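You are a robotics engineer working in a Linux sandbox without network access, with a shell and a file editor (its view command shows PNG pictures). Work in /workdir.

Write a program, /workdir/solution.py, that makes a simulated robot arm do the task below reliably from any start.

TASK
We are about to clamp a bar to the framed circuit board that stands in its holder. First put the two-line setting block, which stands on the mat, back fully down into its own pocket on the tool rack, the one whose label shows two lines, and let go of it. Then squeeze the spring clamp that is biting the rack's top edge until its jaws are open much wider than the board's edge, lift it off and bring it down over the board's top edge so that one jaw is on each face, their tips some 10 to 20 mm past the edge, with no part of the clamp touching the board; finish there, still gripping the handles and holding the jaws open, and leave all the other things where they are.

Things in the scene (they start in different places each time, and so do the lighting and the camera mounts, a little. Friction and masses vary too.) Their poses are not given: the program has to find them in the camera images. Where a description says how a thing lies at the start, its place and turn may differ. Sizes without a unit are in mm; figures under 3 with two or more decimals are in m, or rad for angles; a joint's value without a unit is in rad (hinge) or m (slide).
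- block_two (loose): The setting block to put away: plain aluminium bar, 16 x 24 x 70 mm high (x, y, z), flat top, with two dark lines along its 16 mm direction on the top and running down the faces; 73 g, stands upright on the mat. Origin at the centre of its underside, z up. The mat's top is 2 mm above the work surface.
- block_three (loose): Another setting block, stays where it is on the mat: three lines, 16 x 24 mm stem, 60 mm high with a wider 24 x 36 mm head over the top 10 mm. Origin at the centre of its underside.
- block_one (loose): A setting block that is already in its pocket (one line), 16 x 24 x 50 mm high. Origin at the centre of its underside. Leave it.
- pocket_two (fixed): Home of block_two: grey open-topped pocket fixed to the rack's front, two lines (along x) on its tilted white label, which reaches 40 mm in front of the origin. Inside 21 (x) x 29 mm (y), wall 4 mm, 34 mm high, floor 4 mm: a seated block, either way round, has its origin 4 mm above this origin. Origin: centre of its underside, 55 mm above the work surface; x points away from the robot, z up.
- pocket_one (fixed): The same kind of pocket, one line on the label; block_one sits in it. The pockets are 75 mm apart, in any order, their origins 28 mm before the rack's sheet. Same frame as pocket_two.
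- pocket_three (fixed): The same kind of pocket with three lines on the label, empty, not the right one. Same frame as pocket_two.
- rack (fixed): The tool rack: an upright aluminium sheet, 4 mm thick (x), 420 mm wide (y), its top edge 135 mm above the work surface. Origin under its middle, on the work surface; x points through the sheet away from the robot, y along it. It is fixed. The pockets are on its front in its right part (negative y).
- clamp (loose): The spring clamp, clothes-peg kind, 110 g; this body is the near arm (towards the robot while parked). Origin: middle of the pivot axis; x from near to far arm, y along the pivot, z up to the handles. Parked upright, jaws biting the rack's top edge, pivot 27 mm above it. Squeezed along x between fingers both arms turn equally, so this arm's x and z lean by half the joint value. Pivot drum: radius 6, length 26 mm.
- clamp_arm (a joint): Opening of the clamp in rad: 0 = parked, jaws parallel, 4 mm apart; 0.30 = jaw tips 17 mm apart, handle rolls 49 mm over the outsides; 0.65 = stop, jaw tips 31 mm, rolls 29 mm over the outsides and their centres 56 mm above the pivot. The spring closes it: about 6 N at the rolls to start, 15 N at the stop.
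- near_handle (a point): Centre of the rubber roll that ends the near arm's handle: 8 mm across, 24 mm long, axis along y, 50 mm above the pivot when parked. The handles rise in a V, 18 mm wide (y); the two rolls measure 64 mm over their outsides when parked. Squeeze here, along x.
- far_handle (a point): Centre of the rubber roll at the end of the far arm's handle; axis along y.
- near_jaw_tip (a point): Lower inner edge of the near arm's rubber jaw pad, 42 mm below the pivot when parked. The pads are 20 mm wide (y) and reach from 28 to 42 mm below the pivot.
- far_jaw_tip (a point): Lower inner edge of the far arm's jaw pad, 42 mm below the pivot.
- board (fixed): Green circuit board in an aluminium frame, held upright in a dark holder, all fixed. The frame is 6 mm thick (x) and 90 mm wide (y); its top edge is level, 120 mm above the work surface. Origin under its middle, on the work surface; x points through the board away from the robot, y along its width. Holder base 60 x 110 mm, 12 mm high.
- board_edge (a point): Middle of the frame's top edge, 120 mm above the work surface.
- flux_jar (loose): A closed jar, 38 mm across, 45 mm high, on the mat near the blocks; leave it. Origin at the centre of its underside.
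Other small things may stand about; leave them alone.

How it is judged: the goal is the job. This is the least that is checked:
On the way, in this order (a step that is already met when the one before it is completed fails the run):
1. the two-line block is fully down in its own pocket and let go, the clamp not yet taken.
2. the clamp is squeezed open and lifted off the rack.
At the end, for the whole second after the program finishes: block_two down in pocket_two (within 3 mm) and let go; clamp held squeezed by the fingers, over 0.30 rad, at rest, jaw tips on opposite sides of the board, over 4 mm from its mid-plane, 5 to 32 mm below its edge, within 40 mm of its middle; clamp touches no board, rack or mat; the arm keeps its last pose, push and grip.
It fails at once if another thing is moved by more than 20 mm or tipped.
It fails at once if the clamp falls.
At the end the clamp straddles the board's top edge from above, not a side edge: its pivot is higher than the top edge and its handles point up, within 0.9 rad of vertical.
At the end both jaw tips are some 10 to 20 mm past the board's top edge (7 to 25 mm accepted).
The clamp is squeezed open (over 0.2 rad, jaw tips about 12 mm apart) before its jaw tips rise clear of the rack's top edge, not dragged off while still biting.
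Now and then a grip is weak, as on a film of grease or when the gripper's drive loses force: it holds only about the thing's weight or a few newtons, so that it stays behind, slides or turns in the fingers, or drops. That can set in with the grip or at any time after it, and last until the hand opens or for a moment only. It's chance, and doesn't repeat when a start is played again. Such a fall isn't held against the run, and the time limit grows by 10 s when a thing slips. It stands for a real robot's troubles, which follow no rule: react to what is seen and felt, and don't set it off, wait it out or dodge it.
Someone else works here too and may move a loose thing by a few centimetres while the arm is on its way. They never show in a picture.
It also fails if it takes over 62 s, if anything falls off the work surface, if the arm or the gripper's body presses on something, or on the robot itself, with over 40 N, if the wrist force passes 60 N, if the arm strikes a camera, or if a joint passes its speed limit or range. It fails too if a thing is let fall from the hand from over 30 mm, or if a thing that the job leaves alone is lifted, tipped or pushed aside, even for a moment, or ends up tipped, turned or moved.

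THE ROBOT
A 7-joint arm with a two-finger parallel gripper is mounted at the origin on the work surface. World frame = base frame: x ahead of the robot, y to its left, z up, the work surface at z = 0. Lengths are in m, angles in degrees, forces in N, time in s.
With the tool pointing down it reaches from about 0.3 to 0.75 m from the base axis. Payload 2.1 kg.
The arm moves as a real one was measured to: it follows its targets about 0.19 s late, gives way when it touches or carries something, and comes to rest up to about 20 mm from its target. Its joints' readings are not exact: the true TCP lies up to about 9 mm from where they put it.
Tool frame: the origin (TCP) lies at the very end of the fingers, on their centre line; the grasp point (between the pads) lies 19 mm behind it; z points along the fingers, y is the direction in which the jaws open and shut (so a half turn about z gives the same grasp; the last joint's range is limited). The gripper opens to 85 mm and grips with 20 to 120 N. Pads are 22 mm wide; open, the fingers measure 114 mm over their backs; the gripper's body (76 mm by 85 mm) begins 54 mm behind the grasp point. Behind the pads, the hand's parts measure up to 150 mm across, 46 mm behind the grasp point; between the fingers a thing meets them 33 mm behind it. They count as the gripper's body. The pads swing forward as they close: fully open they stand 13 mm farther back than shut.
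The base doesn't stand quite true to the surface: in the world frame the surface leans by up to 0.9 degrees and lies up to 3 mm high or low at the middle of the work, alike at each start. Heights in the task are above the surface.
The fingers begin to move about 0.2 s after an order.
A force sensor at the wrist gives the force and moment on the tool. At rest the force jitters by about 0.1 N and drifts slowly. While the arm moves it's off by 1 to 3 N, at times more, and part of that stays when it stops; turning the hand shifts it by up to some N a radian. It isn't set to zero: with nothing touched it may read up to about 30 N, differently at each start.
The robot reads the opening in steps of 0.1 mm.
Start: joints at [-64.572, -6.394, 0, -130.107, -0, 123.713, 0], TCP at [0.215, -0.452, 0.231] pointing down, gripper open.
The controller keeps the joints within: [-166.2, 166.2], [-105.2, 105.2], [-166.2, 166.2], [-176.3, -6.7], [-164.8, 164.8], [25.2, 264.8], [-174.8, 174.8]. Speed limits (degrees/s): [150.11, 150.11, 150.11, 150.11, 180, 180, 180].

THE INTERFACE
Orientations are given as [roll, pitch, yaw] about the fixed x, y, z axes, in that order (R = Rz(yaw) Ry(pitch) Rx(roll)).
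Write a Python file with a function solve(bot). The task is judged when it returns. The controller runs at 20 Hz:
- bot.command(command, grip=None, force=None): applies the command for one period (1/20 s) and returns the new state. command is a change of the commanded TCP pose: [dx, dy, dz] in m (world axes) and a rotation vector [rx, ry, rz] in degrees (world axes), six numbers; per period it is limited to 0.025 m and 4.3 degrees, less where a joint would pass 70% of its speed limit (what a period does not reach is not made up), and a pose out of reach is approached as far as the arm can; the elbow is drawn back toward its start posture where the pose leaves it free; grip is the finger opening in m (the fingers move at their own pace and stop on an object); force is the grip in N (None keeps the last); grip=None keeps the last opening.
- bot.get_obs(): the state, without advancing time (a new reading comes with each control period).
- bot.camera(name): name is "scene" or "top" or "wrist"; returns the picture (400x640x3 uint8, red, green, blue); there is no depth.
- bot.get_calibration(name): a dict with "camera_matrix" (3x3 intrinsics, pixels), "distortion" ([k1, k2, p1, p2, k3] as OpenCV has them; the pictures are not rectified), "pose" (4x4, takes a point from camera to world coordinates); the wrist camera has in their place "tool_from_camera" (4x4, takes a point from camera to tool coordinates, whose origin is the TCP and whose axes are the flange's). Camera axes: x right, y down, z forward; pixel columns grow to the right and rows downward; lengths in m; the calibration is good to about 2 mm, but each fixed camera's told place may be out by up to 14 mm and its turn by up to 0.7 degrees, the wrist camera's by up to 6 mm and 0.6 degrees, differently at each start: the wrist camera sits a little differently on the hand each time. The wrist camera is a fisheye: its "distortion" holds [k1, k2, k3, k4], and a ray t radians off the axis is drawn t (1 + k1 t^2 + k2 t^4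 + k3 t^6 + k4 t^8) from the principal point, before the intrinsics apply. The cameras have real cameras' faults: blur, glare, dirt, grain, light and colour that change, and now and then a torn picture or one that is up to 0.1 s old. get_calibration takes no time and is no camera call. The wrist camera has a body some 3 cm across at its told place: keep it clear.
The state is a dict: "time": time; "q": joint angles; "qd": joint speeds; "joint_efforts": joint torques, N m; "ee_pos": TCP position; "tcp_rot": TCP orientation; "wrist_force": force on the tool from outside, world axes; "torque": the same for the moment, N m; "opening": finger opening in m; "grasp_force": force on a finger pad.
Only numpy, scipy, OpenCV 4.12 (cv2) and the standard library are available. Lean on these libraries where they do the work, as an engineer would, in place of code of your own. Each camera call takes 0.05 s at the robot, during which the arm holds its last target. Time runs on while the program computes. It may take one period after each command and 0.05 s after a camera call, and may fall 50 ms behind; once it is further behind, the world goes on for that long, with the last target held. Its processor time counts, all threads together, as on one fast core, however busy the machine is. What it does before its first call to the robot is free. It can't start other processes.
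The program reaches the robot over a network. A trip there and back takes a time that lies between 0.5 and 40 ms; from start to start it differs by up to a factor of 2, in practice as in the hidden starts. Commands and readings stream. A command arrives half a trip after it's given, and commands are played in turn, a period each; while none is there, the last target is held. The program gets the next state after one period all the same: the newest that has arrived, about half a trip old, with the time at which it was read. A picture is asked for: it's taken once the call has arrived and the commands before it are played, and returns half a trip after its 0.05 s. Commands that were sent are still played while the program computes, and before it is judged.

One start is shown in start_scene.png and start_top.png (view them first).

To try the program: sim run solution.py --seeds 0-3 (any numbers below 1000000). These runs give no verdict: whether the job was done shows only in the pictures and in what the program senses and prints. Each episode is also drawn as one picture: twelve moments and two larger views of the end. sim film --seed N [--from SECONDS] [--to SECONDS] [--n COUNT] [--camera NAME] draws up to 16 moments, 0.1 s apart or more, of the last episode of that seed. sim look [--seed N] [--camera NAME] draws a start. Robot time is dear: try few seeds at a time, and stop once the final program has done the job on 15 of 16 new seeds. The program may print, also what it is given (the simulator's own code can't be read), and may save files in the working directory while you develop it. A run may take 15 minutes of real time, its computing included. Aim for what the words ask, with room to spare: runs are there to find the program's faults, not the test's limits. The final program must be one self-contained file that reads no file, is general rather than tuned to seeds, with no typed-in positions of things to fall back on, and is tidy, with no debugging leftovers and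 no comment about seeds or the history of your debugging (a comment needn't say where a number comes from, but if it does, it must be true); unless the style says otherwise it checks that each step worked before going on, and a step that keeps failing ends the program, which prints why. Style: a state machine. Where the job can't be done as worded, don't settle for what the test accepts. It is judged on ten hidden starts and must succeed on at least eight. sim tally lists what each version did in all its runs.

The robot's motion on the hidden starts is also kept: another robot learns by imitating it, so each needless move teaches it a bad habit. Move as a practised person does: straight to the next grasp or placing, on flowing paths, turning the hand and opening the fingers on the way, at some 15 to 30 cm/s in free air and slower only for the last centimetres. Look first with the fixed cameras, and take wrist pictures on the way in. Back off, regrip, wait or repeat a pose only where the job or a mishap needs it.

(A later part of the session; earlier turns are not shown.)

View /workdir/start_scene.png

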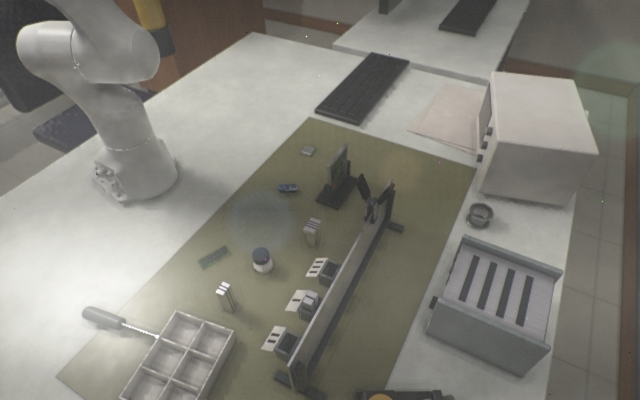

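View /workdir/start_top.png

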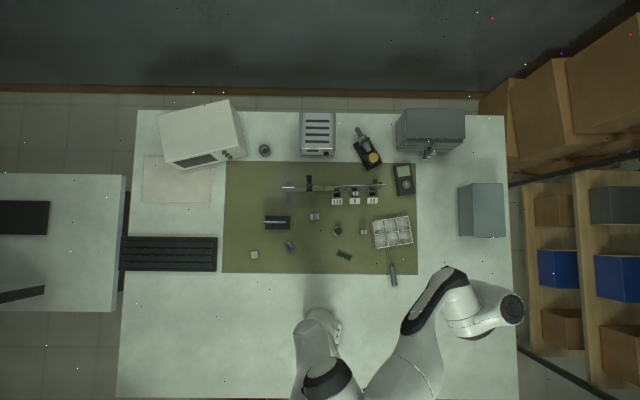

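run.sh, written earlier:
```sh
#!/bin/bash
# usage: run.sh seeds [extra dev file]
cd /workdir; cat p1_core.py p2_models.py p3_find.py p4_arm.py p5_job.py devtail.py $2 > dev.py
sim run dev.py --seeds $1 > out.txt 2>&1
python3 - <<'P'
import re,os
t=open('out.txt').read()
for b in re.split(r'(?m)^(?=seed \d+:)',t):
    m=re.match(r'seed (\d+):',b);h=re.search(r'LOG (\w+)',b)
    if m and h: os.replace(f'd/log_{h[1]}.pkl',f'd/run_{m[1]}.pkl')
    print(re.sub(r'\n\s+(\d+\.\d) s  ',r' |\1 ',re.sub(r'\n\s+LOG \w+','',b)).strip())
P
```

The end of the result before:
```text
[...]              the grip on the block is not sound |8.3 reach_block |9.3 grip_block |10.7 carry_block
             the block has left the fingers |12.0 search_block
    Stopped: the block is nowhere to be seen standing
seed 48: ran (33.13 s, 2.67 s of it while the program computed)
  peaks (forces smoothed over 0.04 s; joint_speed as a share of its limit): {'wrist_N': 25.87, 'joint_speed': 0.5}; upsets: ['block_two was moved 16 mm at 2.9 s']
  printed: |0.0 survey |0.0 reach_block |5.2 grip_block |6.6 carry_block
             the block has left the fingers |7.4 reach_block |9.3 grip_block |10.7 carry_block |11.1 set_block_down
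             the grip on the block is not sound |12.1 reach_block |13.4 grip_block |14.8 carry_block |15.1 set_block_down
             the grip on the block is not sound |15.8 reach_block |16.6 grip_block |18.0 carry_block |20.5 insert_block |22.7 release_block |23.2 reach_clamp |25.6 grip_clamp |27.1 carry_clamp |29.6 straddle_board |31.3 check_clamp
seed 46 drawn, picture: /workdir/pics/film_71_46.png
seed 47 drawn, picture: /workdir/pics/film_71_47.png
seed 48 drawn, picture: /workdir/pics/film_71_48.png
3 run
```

```bash
cd /workdir; cat run.sh; wc -l p?_*.py; cat p1_core.py p2_models.py
```

```bash
cd /workdir; cat p3_find.py p4_arm.py
```

```bash
cd /workdir; head -c 29000 p5_job.py
```

```bash
cd /workdir; tail -c +29001 p5_job.py; cat devtail.py f1.py f2.py f3.py rep.py
```

```text
#!/bin/bash
# usage: run.sh seeds [extra dev file]
cd /workdir; cat p1_core.py p2_models.py p3_find.py p4_arm.py p5_job.py devtail.py $2 > dev.py
sim run dev.py --seeds $1 > out.txt 2>&1
python3 - <<'P'
import re,os
t=open('out.txt').read()
for b in re.split(r'(?m)^(?=seed \d+:)',t):
    m=re.match(r'seed (\d+):',b);h=re.search(r'LOG (\w+)',b)
    if m and h: os.replace(f'd/log_{h[1]}.pkl',f'd/run_{m[1]}.pkl')
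    print(re.sub(r'\n\s+(\d+\.\d) s  ',r' |\1 ',re.sub(r'\n\s+LOG \w+','',b)).strip())
P
  332 p1_core.py
  156 p2_models.py
   92 p3_find.py
  198 p4_arm.py
  561 p5_job.py
 1339 total
"""Put the two-line setting block into its pocket, then hold the spring clamp open over the board.

Things are found by matching their edges, modelled in 3-D, to the pictures: roughly in the two
fixed cameras, then exactly in the wrist camera, whose mount is first calibrated on the finger
pads. The job itself is a state machine (class Job). Units: m, rad, s, N; shapes are drawn in mm.
"""
from collections import deque, namedtuple

import cv2
import numpy as np
from scipy.spatial.transform import Rotation

MM = 1e-3
DEG = np.pi / 180
UP = np.array([0.0, 0.0, 1.0])


# ---------------------------------------------------------------- poses

def pose(xyz=(0, 0, 0), yaw=0.0, pitch=0.0, roll=0.0):
    T = np.eye(4)
    T[:3, :3] = Rotation.from_euler("xyz", [roll, pitch, yaw]).as_matrix()
    T[:3, 3] = xyz
    return T


def apply(T, points):
    return np.asarray(points, float) @ T[:3, :3].T + T[:3, 3]


def inverse(T):
    return np.linalg.inv(T)


def shifted(T, offset):
    T = T.copy()
    T[:3, 3] += offset
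    return T


def raised(T, height):
    return shifted(T, height * UP)


def at_height(T, height):
    return raised(T, height - T[2, 3])


def difference(A, B):
    """The shift and rotation vector, in world axes, that take pose B to pose A."""
    return np.r_[A[:3, 3] - B[:3, 3], Rotation.from_matrix(A[:3, :3] @ B[:3, :3].T).as_rotvec()]


def moved(T, change):
    T = shifted(T, change[:3])
    T[:3, :3] = cv2.Rodrigues(np.array(change[3:], float))[0] @ T[:3, :3]
    return T


def yaw_of(T):
    return np.arctan2(T[1, 0], T[0, 0])


def tilt_of(T):
    return np.arccos(np.clip(T[2, 2], -1, 1))


def distance(A, B):
    return np.linalg.norm(A[:3, 3] - B[:3, 3])


def unit(v):
    return v / (np.linalg.norm(v, axis=-1, keepdims=True) + 1e-12)


def dot(a, b):
    return np.einsum("...i,...i", a, b)


# ---------------------------------------------------------------- edge models

class Shape:
    """Points along a thing's edges, and the boxes that can hide them. Drawn in mm."""

    def __init__(self, spacing):
        self.spacing = spacing
        self.rows = []
        self.solids = []
        self.frame = np.eye(4)

    def edge(self, a, b, bright=(0, 0, 0), faces=None, radius=0.0, weight=1.0):
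        """bright points to the brighter side, if known; faces are the normals of the two faces
        that meet here; a radius makes it one side of a cylinder with the axis a-b."""
        a, b = apply(self.frame, [a, b])
        R = self.frame[:3, :3]
        n = max(1, round(np.linalg.norm(b - a) / self.spacing + 0.3))
        normals = np.zeros(6) if faces is None else (np.array(faces) @ R.T).ravel()
        rest = np.r_[unit(b - a), R @ bright, normals, radius * MM, weight]
        self.rows += [np.r_[(a + (b - a) * (k + 0.5) / n) * MM, rest] for k in range(n)]

    def patch(self, x, y, z, shade, weight=1.0):
        """A level rectangle, brighter (shade 1) or darker (-1) than what is round it, or either (0)."""
        for k, inward in enumerate((shade, -shade)):
            self.edge((x[k], y[0], z), (x[k], y[1], z), (inward, 0, 0), weight=weight)
            self.edge((x[0], y[k], z), (x[1], y[k], z), (0, inward, 0), weight=weight)

    def solid(self, x, y, z):
        limits = np.sort(np.array([x, y, z], float)) * MM
        T = self.frame.copy()
        T[:3, 3] *= MM
        self.solids.append((T @ pose(limits.mean(1)), np.diff(limits).ravel() / 2))

    def box(self, x, y, z, shade=0, weight=1.0, along=(0, 1, 2), shortest=5):
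        """A solid box with its edges along the given axes; shade applies to its silhouette."""
        self.solid(x, y, z)
        limits = np.sort(np.array([x, y, z], float))
        for i in along:
            j, k = (i + 1) % 3, (i + 2) % 3
            if limits[i, 1] - limits[i, 0] < shortest:
                continue
            for u, v in np.ndindex(2, 2):
                ends = np.zeros((2, 3))
                ends[:, i], ends[:, j], ends[:, k] = limits[i], limits[j, u], limits[k, v]
                faces = np.eye(3)[[j, k]] * [[2 * u - 1], [2 * v - 1]]
                self.edge(*ends, -shade * faces.sum(0), faces, weight=weight)

    def rod(self, x, z, radius, half, shade=0, weight=1.0):
        """A cylinder along y."""
        self.solid((x - 0.8 * radius, x + 0.8 * radius), (-half, half), (z - 0.8 * radius, z + 0.8 * radius))
        for side in (1, -1):
            self.edge((x, -half, z), (x, half, z), radius=side * radius, weight=weight)
            for angle in np.arange(8) * np.pi / 4:
                out = np.array([np.cos(angle), 0, np.sin(angle)])
                at, along, end = (x, side * half, z) + radius * out, np.cross(out, (0, 0.3, 0)), (0, side, 0)
                self.edge(at - along, at + along, -shade * (out + end), (out, end), weight=weight * 3 / self.spacing)

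    def done(self):
        rows = np.array(self.rows)
        self.points, self.tangents, self.bright, self.face1, self.face2 = np.split(rows[:, :15], 5, axis=1)
        self.radius, self.weight = rows[:, 15], rows[:, 16]
        return self


def hidden(eye, points, solids, margin):
    """Which points have one of the boxes, grown by margin, between them and the eye."""
    if not solids:
        return np.zeros(len(points), bool)
    frames = np.array([T for T, _ in solids])
    half = np.array([size for _, size in solids])[:, None] + margin
    start = (eye - frames[:, None, :3, 3]) @ frames[:, :3, :3]
    ray = (points - eye) @ frames[:, :3, :3] + 1e-12
    t1, t2 = (-half - start) / ray, (half - start) / ray
    enter, leave = np.minimum(t1, t2).max(2), np.maximum(t1, t2).min(2)
    return ((enter < leave) & (enter < 1) & (leave > 0)).any(0)


def clearance(points, solids):
    """The least distance from the points to the boxes; negative if one is inside."""
    beyond = np.array([np.abs(apply(inverse(T), points)) - half for T, half in solids])
    return (np.linalg.norm(np.maximum(beyond, 0), axis=2) + np.minimum(beyond.max(2), 0)).min()


def placed(solids, T):
    return [(T @ frame, size) for frame, size in solids]


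# ---------------------------------------------------------------- pictures

Seen = namedtuple("Seen", "points tangents bright weight")
Match = namedtuple("Match", "pose score")


class View:
    """One picture, with the pose of its camera and the boxes that stand in its way."""

    def __init__(self, picture, calibration, camera_pose, blockers=()):
        self.K = np.asarray(calibration["camera_matrix"])
        self.distortion = np.asarray(calibration["distortion"])
        self.pose, self.eye, self.blockers = camera_pose, camera_pose[:3, 3], list(blockers)
        grey = cv2.transform(picture.astype(np.float32), np.float32([[0.3, 0.4, 0.3]]))
        self.tone = cv2.GaussianBlur(grey + float(4 + 0.25 * grey.mean()), (0, 0), 0.6)
        grain = float(np.median(np.abs(np.diff(np.log(self.tone[100:300:4, 160:480]), axis=1))))
        self.faint = 0.02 + 3 * grain

    def project(self, points):
        x, y, z = np.moveaxis((points - self.eye) @ self.pose[:3, :3], -1, 0)
        k = self.distortion
        if len(k) == 4:
            r = np.hypot(x, y) + 1e-12
            t = np.arctan2(r, z)
            scale = t * np.polyval([*k[::-1], 1], t * t) / r
            u, v = x * scale, y * scale
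        else:
            x, y = x / z, y / z
            r2 = np.minimum(x * x + y * y, 1.5)
            scale = np.polyval([k[4], k[1], k[0], 1], r2)
            u = x * scale + 2 * k[2] * x * y + k[3] * (r2 + 2 * x * x)
            v = y * scale + 2 * k[3] * x * y + k[2] * (r2 + 2 * y * y)
        return np.stack([self.K[0, 0] * u + self.K[0, 2], self.K[1, 1] * v + self.K[1, 2]], -1)

    def sample(self, pixels):
        return cv2.remap(self.tone, pixels.astype(np.float32), None, cv2.INTER_LINEAR, borderMode=cv2.BORDER_REPLICATE)

    def visible(self, shape, T, anywhere=False):
        """The shape's edge points that face this camera with the shape at pose T, in world axes."""
        eye = apply(inverse(T), self.eye)
        ray = unit(shape.points - eye)
        across = unit(np.cross(shape.tangents, ray)) * shape.radius[:, None]
        points, bright = shape.points + across, shape.bright + across
        front1, front2 = dot(shape.face1, ray) < 0, dot(shape.face2, ray) < 0
        keep = (front1 | front2 | ~shape.face1.any(1)) & ~hidden(eye, points, shape.solids, -0.4 * MM)
        crease = front1 & front2
        bright[crease] = 0
        weight = shape.weight * np.where(crease, 0.5, 1) * np.linalg.norm(np.cross(shape.tangents, ray), axis=1)
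        points = apply(T, points)
        if not anywhere:
            keep &= ~hidden(self.eye, points, self.blockers, 1 * MM)
            keep &= (np.abs(self.project(points) - [320, 200]) < [314, 194]).all(1)
        R = T[:3, :3].T
        return Seen(points[keep], shape.tangents[keep] @ R, unit(bright[keep]) @ R, weight[keep])

    def profiles(self, seen, reach):
        """Edge strength (up to 1) across each point, in half-pixel steps up to reach pixels away."""
        at, ahead, aside = self.project(seen.points + MM * np.array([0 * seen.points, seen.tangents, seen.bright]))
        along = unit(ahead - at)
        normal = along[:, ::-1] * [1, -1]
        steps = np.arange(-reach - 0.5, reach + 0.6, 0.5)
        grid = at[:, None] + steps[:, None] * normal[:, None]
        tone = sum(self.sample(grid + k * along[:, None]) for k in (-1, 0, 1)) / 3
        slope = (tone[:, 2:] - tone[:, :-2]) / tone.mean(1, keepdims=True)
        sign = np.sign(dot(aside - at, normal))[:, None]
        slope = np.where(seen.bright.any(1)[:, None], slope * sign, np.abs(slope))
        return at, normal, steps[1:-1], slope / (np.abs(slope) + self.faint)

    def score(self, shape, T):
        """How well the picture bears out the shape at pose T: about 0 for not at all, up to 1."""
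        seen = self.visible(shape, T)
        if len(seen.points) < 8:
            return 0.0
        strength = self.profiles(seen, 0.5)[3].max(1) - 0.15
        return float(np.average(strength, weights=seen.weight)) / 0.85

    def fit(self, shape, T, slack, reaches=(4, 3, 2, 1.5), pivot=(0, 0, 0), prior=None):
        """Move the shape from pose T onto the picture's edges. slack is how far it may be from
        the prior pose (by default T): along, then about, its own axes, turning about pivot."""
        slack = np.asarray(slack, float) + 1e-9
        base = (T if prior is None else prior) @ pose(pivot)
        change = difference(inverse(base) @ T @ pose(pivot), np.eye(4))
        axes = base[:3, :3].T
        for reach in reaches:
            seen = self.visible(shape, T)
            if len(seen.points) < 8:
                return Match(T, 0.0)
            at, normal, steps, strength = self.profiles(seen, reach)
            inner = strength[:, 1:-1]
            peaks = inner * (inner >= strength[:, :-2]) * (inner >= strength[:, 2:])
            best = (peaks * np.exp(-0.5 * (steps[1:-1] / reach) ** 2)).argmax(1)
            rows = np.arange(len(best))
            low, top, high = (strength[rows, best + k] for k in range(3))
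            offset = steps[best + 1] + 0.25 * np.clip((high - low) / (2 * top - low - high + 1e-6), -1, 1)
            weight = seen.weight * np.maximum(peaks[rows, best], 0) ** 2

            arms = seen.points - apply(T, pivot)
            motion = [np.broadcast_to(a, arms.shape) for a in axes] + [np.cross(a, arms) for a in axes]
            J = dot(self.project(seen.points + 1e-4 * np.array(motion)) - at, normal).T / 1e-4 * slack
            step = np.zeros(6)
            for width in (reach, reach / 2, reach / 3, reach / 3):
                w = weight / (1 + ((offset - J @ step) / width) ** 2) ** 2
                step = np.linalg.solve(J.T * w @ J + np.eye(6), J.T @ (w * offset) - change / slack)
            change = change + step * slack
            T = base @ moved(np.eye(4), change) @ inverse(pose(pivot))
        return Match(T, self.score(shape, T))

    def sweep(self, shape, poses, half, step, level):
        """Score the shape at each pose, shifted all over +-half in x and y: array [pose, x, y].
        The picture is first redrawn as if seen from straight above, true to scale at height level."""
        def flatten(points):
            scale = (self.eye[2] - level) / (self.eye[2] - points[:, 2])
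            return self.eye[:2] + (points[:, :2] - self.eye[:2]) * scale[:, None], scale

        sights = [self.visible(shape, T, anywhere=True) for T in poses]
        flat, scale = flatten(np.vstack([seen.points for seen in sights]))
        pixel = step / 1.5
        low = (flat - scale[:, None] * half).min(0) - 2 * step
        high = (flat + scale[:, None] * half).max(0) + 2 * step
        cells = np.ceil((high - low) / pixel / 4).astype(int) + 1
        x, y = (low[k] + pixel * (4 * np.arange(cells[k]) + 1.5) for k in range(2))
        plane = np.stack(np.broadcast_arrays(x[:, None], y, level), -1)
        pixels = cv2.resize(self.project(plane).astype(np.float32), None, fx=4, fy=4)
        tone = cv2.GaussianBlur(cv2.log(self.sample(pixels)), (0, 0), 0.7)
        size = np.linalg.norm(flat.mean(0) - self.eye[:2]), self.eye[2] - level
        gain = max(1.0, np.hypot(*size) / self.K[0, 0] / pixel) / 8
        gx, gy = cv2.Sobel(tone, -1, 0, 1, scale=gain), cv2.Sobel(tone, -1, 1, 0, scale=gain)
        length = cv2.magnitude(gx, gy) + 1e-6
        strength = length / (length + self.faint)
        if self.blockers:
            clear = ~hidden(self.eye, plane[::2, ::2].reshape(-1, 3), self.blockers, 2 * MM)
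            strength *= cv2.resize(np.float32(clear).reshape(plane[::2, ::2].shape[:2]), tone.shape[::-1])
        gx, gy = gx / length, gy / length
        signed = []
        for angle in np.arange(8) * np.pi / 8:
            cosine = gx * float(np.cos(angle)) + gy * float(np.sin(angle))
            signed.append(strength * cv2.pow(cosine, 5))
        either = [cv2.absdiff(m, 0) for m in signed]

        counts = np.round(np.array(half) / step).astype(int)
        scores = np.zeros((len(poses), *(2 * counts + 1)), np.float32)
        for seen, total in zip(sights, scores):
            at, scale = flatten(seen.points)
            along = flatten(seen.points + MM * seen.tangents)[0] - at
            turn = np.round((np.arctan2(along[:, 1], along[:, 0]) + np.pi / 2) / (np.pi / 8)).astype(int) % 8
            normal = np.c_[np.cos(turn * np.pi / 8), np.sin(turn * np.pi / 8)]
            sign = np.sign(dot(flatten(seen.points + MM * seen.bright)[0] - at, normal)) * seen.bright.any(1)
            corner = (at - scale[:, None] * counts * step - low) / pixel
            for (u, v), s, k, side, w in zip(corner, scale * step / pixel, turn, sign, seen.weight / seen.weight.sum()):
                part = cv2.warpAffine((signed if side else either)[k], np.array([[s, 0, v], [0, s, u]]),
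                                      total.shape[::-1], flags=cv2.INTER_LINEAR | cv2.WARP_INVERSE_MAP)
                cv2.scaleAdd(part, w * (side or 1), total, total)
        return scores


def peaks_of(scores, poses, step, count, apart=10 * MM):
    """The best few places in a sweep's scores, each at least apart from the others."""
    best, middle = scores.max(0), np.array(scores.shape[1:]) // 2
    found = []
    for _ in range(count):
        i, j = np.unravel_index(best.argmax(), best.shape)
        offset = np.r_[([i, j] - middle) * step, 0]
        found.append(Match(shifted(poses[scores[:, i, j].argmax()], offset), float(best[i, j])))
        cv2.circle(best, (int(j), int(i)), round(apart / step), -1, -1)
    return found


# ---------------------------------------------------------------- the things

MAT = 2 * MM
BLOCK_HEIGHT = 70 * MM
POCKET_RIM, POCKET_FLOOR = 34 * MM, 4 * MM
POCKETS = [pose((-30 * MM, y * MM, 55 * MM)) for y in (-165, -90, -15)]
RACK_TOP, BOARD_TOP = 135 * MM, 120 * MM
PIVOT_PARKED = RACK_TOP + 27 * MM
LABEL = pose((-28, 0, 23.2), pitch=-34 * DEG)


def pad_setback(opening):
    """How far behind the TCP the finger tips stand."""
    link, spread = 57 * MM, max(opening / 2 - 6.5 * MM, 0)
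    return link - np.sqrt(link ** 2 - spread ** 2)


def pads_shape(opening):
    """Outline of the two finger pads against a brighter ground, in the tool frame."""
    shape = Shape(2)
    tip = -pad_setback(opening) / MM
    for side in (1, -1):
        y = side * opening / MM / 2
        shape.edge((-10, y + 2 * side, tip), (-10, y + 6.5 * side, tip), (0, 0, 1), weight=3)
        shape.edge((-7, y, tip), (7, y, tip), (0, -side, 0))
        shape.edge((10, y, tip - 3), (10, y, tip - 25), (0, -side, 0))
    return shape.done()


def hand_solids(opening):
    """Boxes round the parts of the hand that the wrist camera sees, in the tool frame."""
    shape = Shape(1)
    y, tip = opening / MM / 2, -pad_setback(opening) / MM
    for side in (1, -1):
        shape.solid((-10, 10), (side * (y + 1), side * (y + 8)), (tip - 38, tip))
        shape.solid((-7, 10), (side * (y + 1), side * (y + 15)), (tip - 38, tip - 6))
        shape.solid((-19, 19), (side * (y + 1), side * (y + 32)), (tip - 70, tip - 45))
        shape.solid((-19, 19), (side * (y / 2 + 3), side * 70), (-130, -72))
    shape.solid((-12, 38), (-43, 43), (-140, -73))
    return shape.solids


def hand_points(opening):
    """Points all over the hand, its camera and the wrist above it, in the tool frame."""
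    shape = Shape(1)
    shape.solid((-38, 38), (-43, 43), (-170, -73))
    shape.solid((-92, -38), (3, 35), (-170, -125))
    shape.solid((-50, 50), (-50, 50), (-230, -170))
    grid = np.array(list(np.ndindex(4, 4, 5))) / (1.5, 1.5, 2) - 1
    return np.vstack([apply(T, grid * half) for T, half in hand_solids(opening) + shape.solids])


def block_shape(spacing, lines=(-3.25, 3.25), head=(8, 12), height=70):
    shape = Shape(spacing)
    x, y = head
    shape.solid((-8, 8), (-12, 12), (0, height))
    shape.solid((-x, x), (-y, y), (height - 10, height))
    shape.patch((-x, x), (-y, y), height, 1)
    for line in lines:
        for side in (1, -1):
            shape.edge((-x, line + 1.35 * side, height + 0.8), (x, line + 1.35 * side, height + 0.8), (0, side, 0))
    shape.spacing *= 2.5
    for end in (1, -1):
        for side in (1, -1):
            faces = (end, 0, 0), (0, side, 0)
            shape.edge((8 * end, 12 * side, 0), (8 * end, 12 * side, height), faces=faces, weight=0.7)
            for line in lines:
                a = (8.4 * end, line + 1.35 * side)
                shape.edge((*a, 0), (*a, height), (0, side, 0), weight=0.7)
    shape.spacing /= 2.5
    for end in (1, -1):
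        shape.edge((8 * end, -12, 0), (8 * end, 12, 0), weight=0.7)
        shape.edge((-8, 12 * end, 0), (8, 12 * end, 0), weight=0.7)
        for line in lines:
            shape.edge((8 * end, line - 1, 0), (8 * end, line + 1, 0), weight=3 / spacing)
    return shape.done()


def in_mm(T):
    T = T.copy()
    T[:3, 3] /= MM
    return T


def rack_shape(spacing, sheet=True):
    shape = Shape(spacing)
    for pocket in POCKETS:
        shape.frame = in_mm(pocket)
        shape.patch((-14.5, 14.5), (-18.5, 18.5), 34, 0, weight=0.5)
        shape.patch((-10.5, 10.5), (-14.5, 14.5), 34, -1, weight=0.5)
        shape.solid((-14.5, -10.5), (-18.5, 18.5), (0, 34))
        shape.frame = in_mm(pocket) @ LABEL
        shape.patch((-14, 14), (-22, 22), 0, 1)
        shape.solid((-14, 14), (-22, 22), (-1.5, 0))
    shape.frame = np.eye(4)
    if sheet:
        shape.spacing *= 2.5
        for x in (-2, 2):
            shape.edge((x, -210, 135), (x, 210, 135), weight=0.7)
    shape.solid((-2, 2), (-210, 210), (0, 135))
    return shape.done()


def rack_bulk():
    """Boxes that the hand must keep out of: the sheet, and the pockets with labels and contents."""
    shape = Shape(1)
    shape.solid((-2, 2), (-210, 210), (0, 135))
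    for pocket in POCKETS:
        shape.frame = in_mm(pocket)
        shape.solid((-14.5, 28), (-18.5, 18.5), (0, 34))
        shape.solid((-10.5, 10.5), (-14.5, 14.5), (34, 54))
        shape.frame = in_mm(pocket) @ LABEL
        shape.solid((-14, 14), (-22, 22), (-15, 0))
    return shape.solids


def label_shape(lines):
    """The dark lines on a pocket's label, in the pocket's frame."""
    shape = Shape(4)
    shape.frame = LABEL
    for y in lines:
        shape.patch((-10, 10), (y - 2.5, y + 2.5), 0, -1)
    return shape.done()


def board_shape(spacing):
    shape = Shape(spacing)
    for side in (1, -1):
        shape.edge((3 * side, -45, 120), (3 * side, 45, 120), (-side, 0, 0))
        shape.edge((-2.5, 45 * side, 120), (2.5, 45 * side, 120), (0, -side, 0), weight=12 / spacing)
    shape.spacing *= 1.5
    shape.box((-3, 3), (-45, 45), (62, 120), along=(2,), weight=0.5)
    shape.solid((-3, 3), (-45, 45), (0, 120))
    shape.box((-30, 30), (-55, 55), (2, 12), -1, along=(0, 1))
    for side in (1, -1):
        shape.box((-8, 8), (side * 43, side * 53), (12, 62), -1, weight=0.3)
    return shape.done()


def clamp_shape(spacing, angle=0.0):
    """The clamp opened by angle: origin in the pivot, z up midway between the arms."""
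    shape = Shape(spacing)
    for side in (1, -1):
        arm = pose(pitch=-side * angle / 2)
        shape.frame = arm
        shape.rod(side * 28, 50, 4, 12, -1)
        shape.box((side * 2, side * 8.7), (-10, 10), (-42, -28), -1)
        shape.solid((side * 8.7, side * 10.7), (-9, 9), (-42, 0))
        shape.frame = arm @ pose((side * 28, 0, 50), pitch=side * 24 * DEG)
        shape.box((-4, 4), (-10, 10), (-37.6, -3), -1, along=(2,))
        shape.patch((-4, 4), (-10, 10), -37.6, -1)
    shape.frame = np.eye(4)
    shape.rod(0, 0, 5.5, 13, -1, weight=0.3)
    return shape.done()
```

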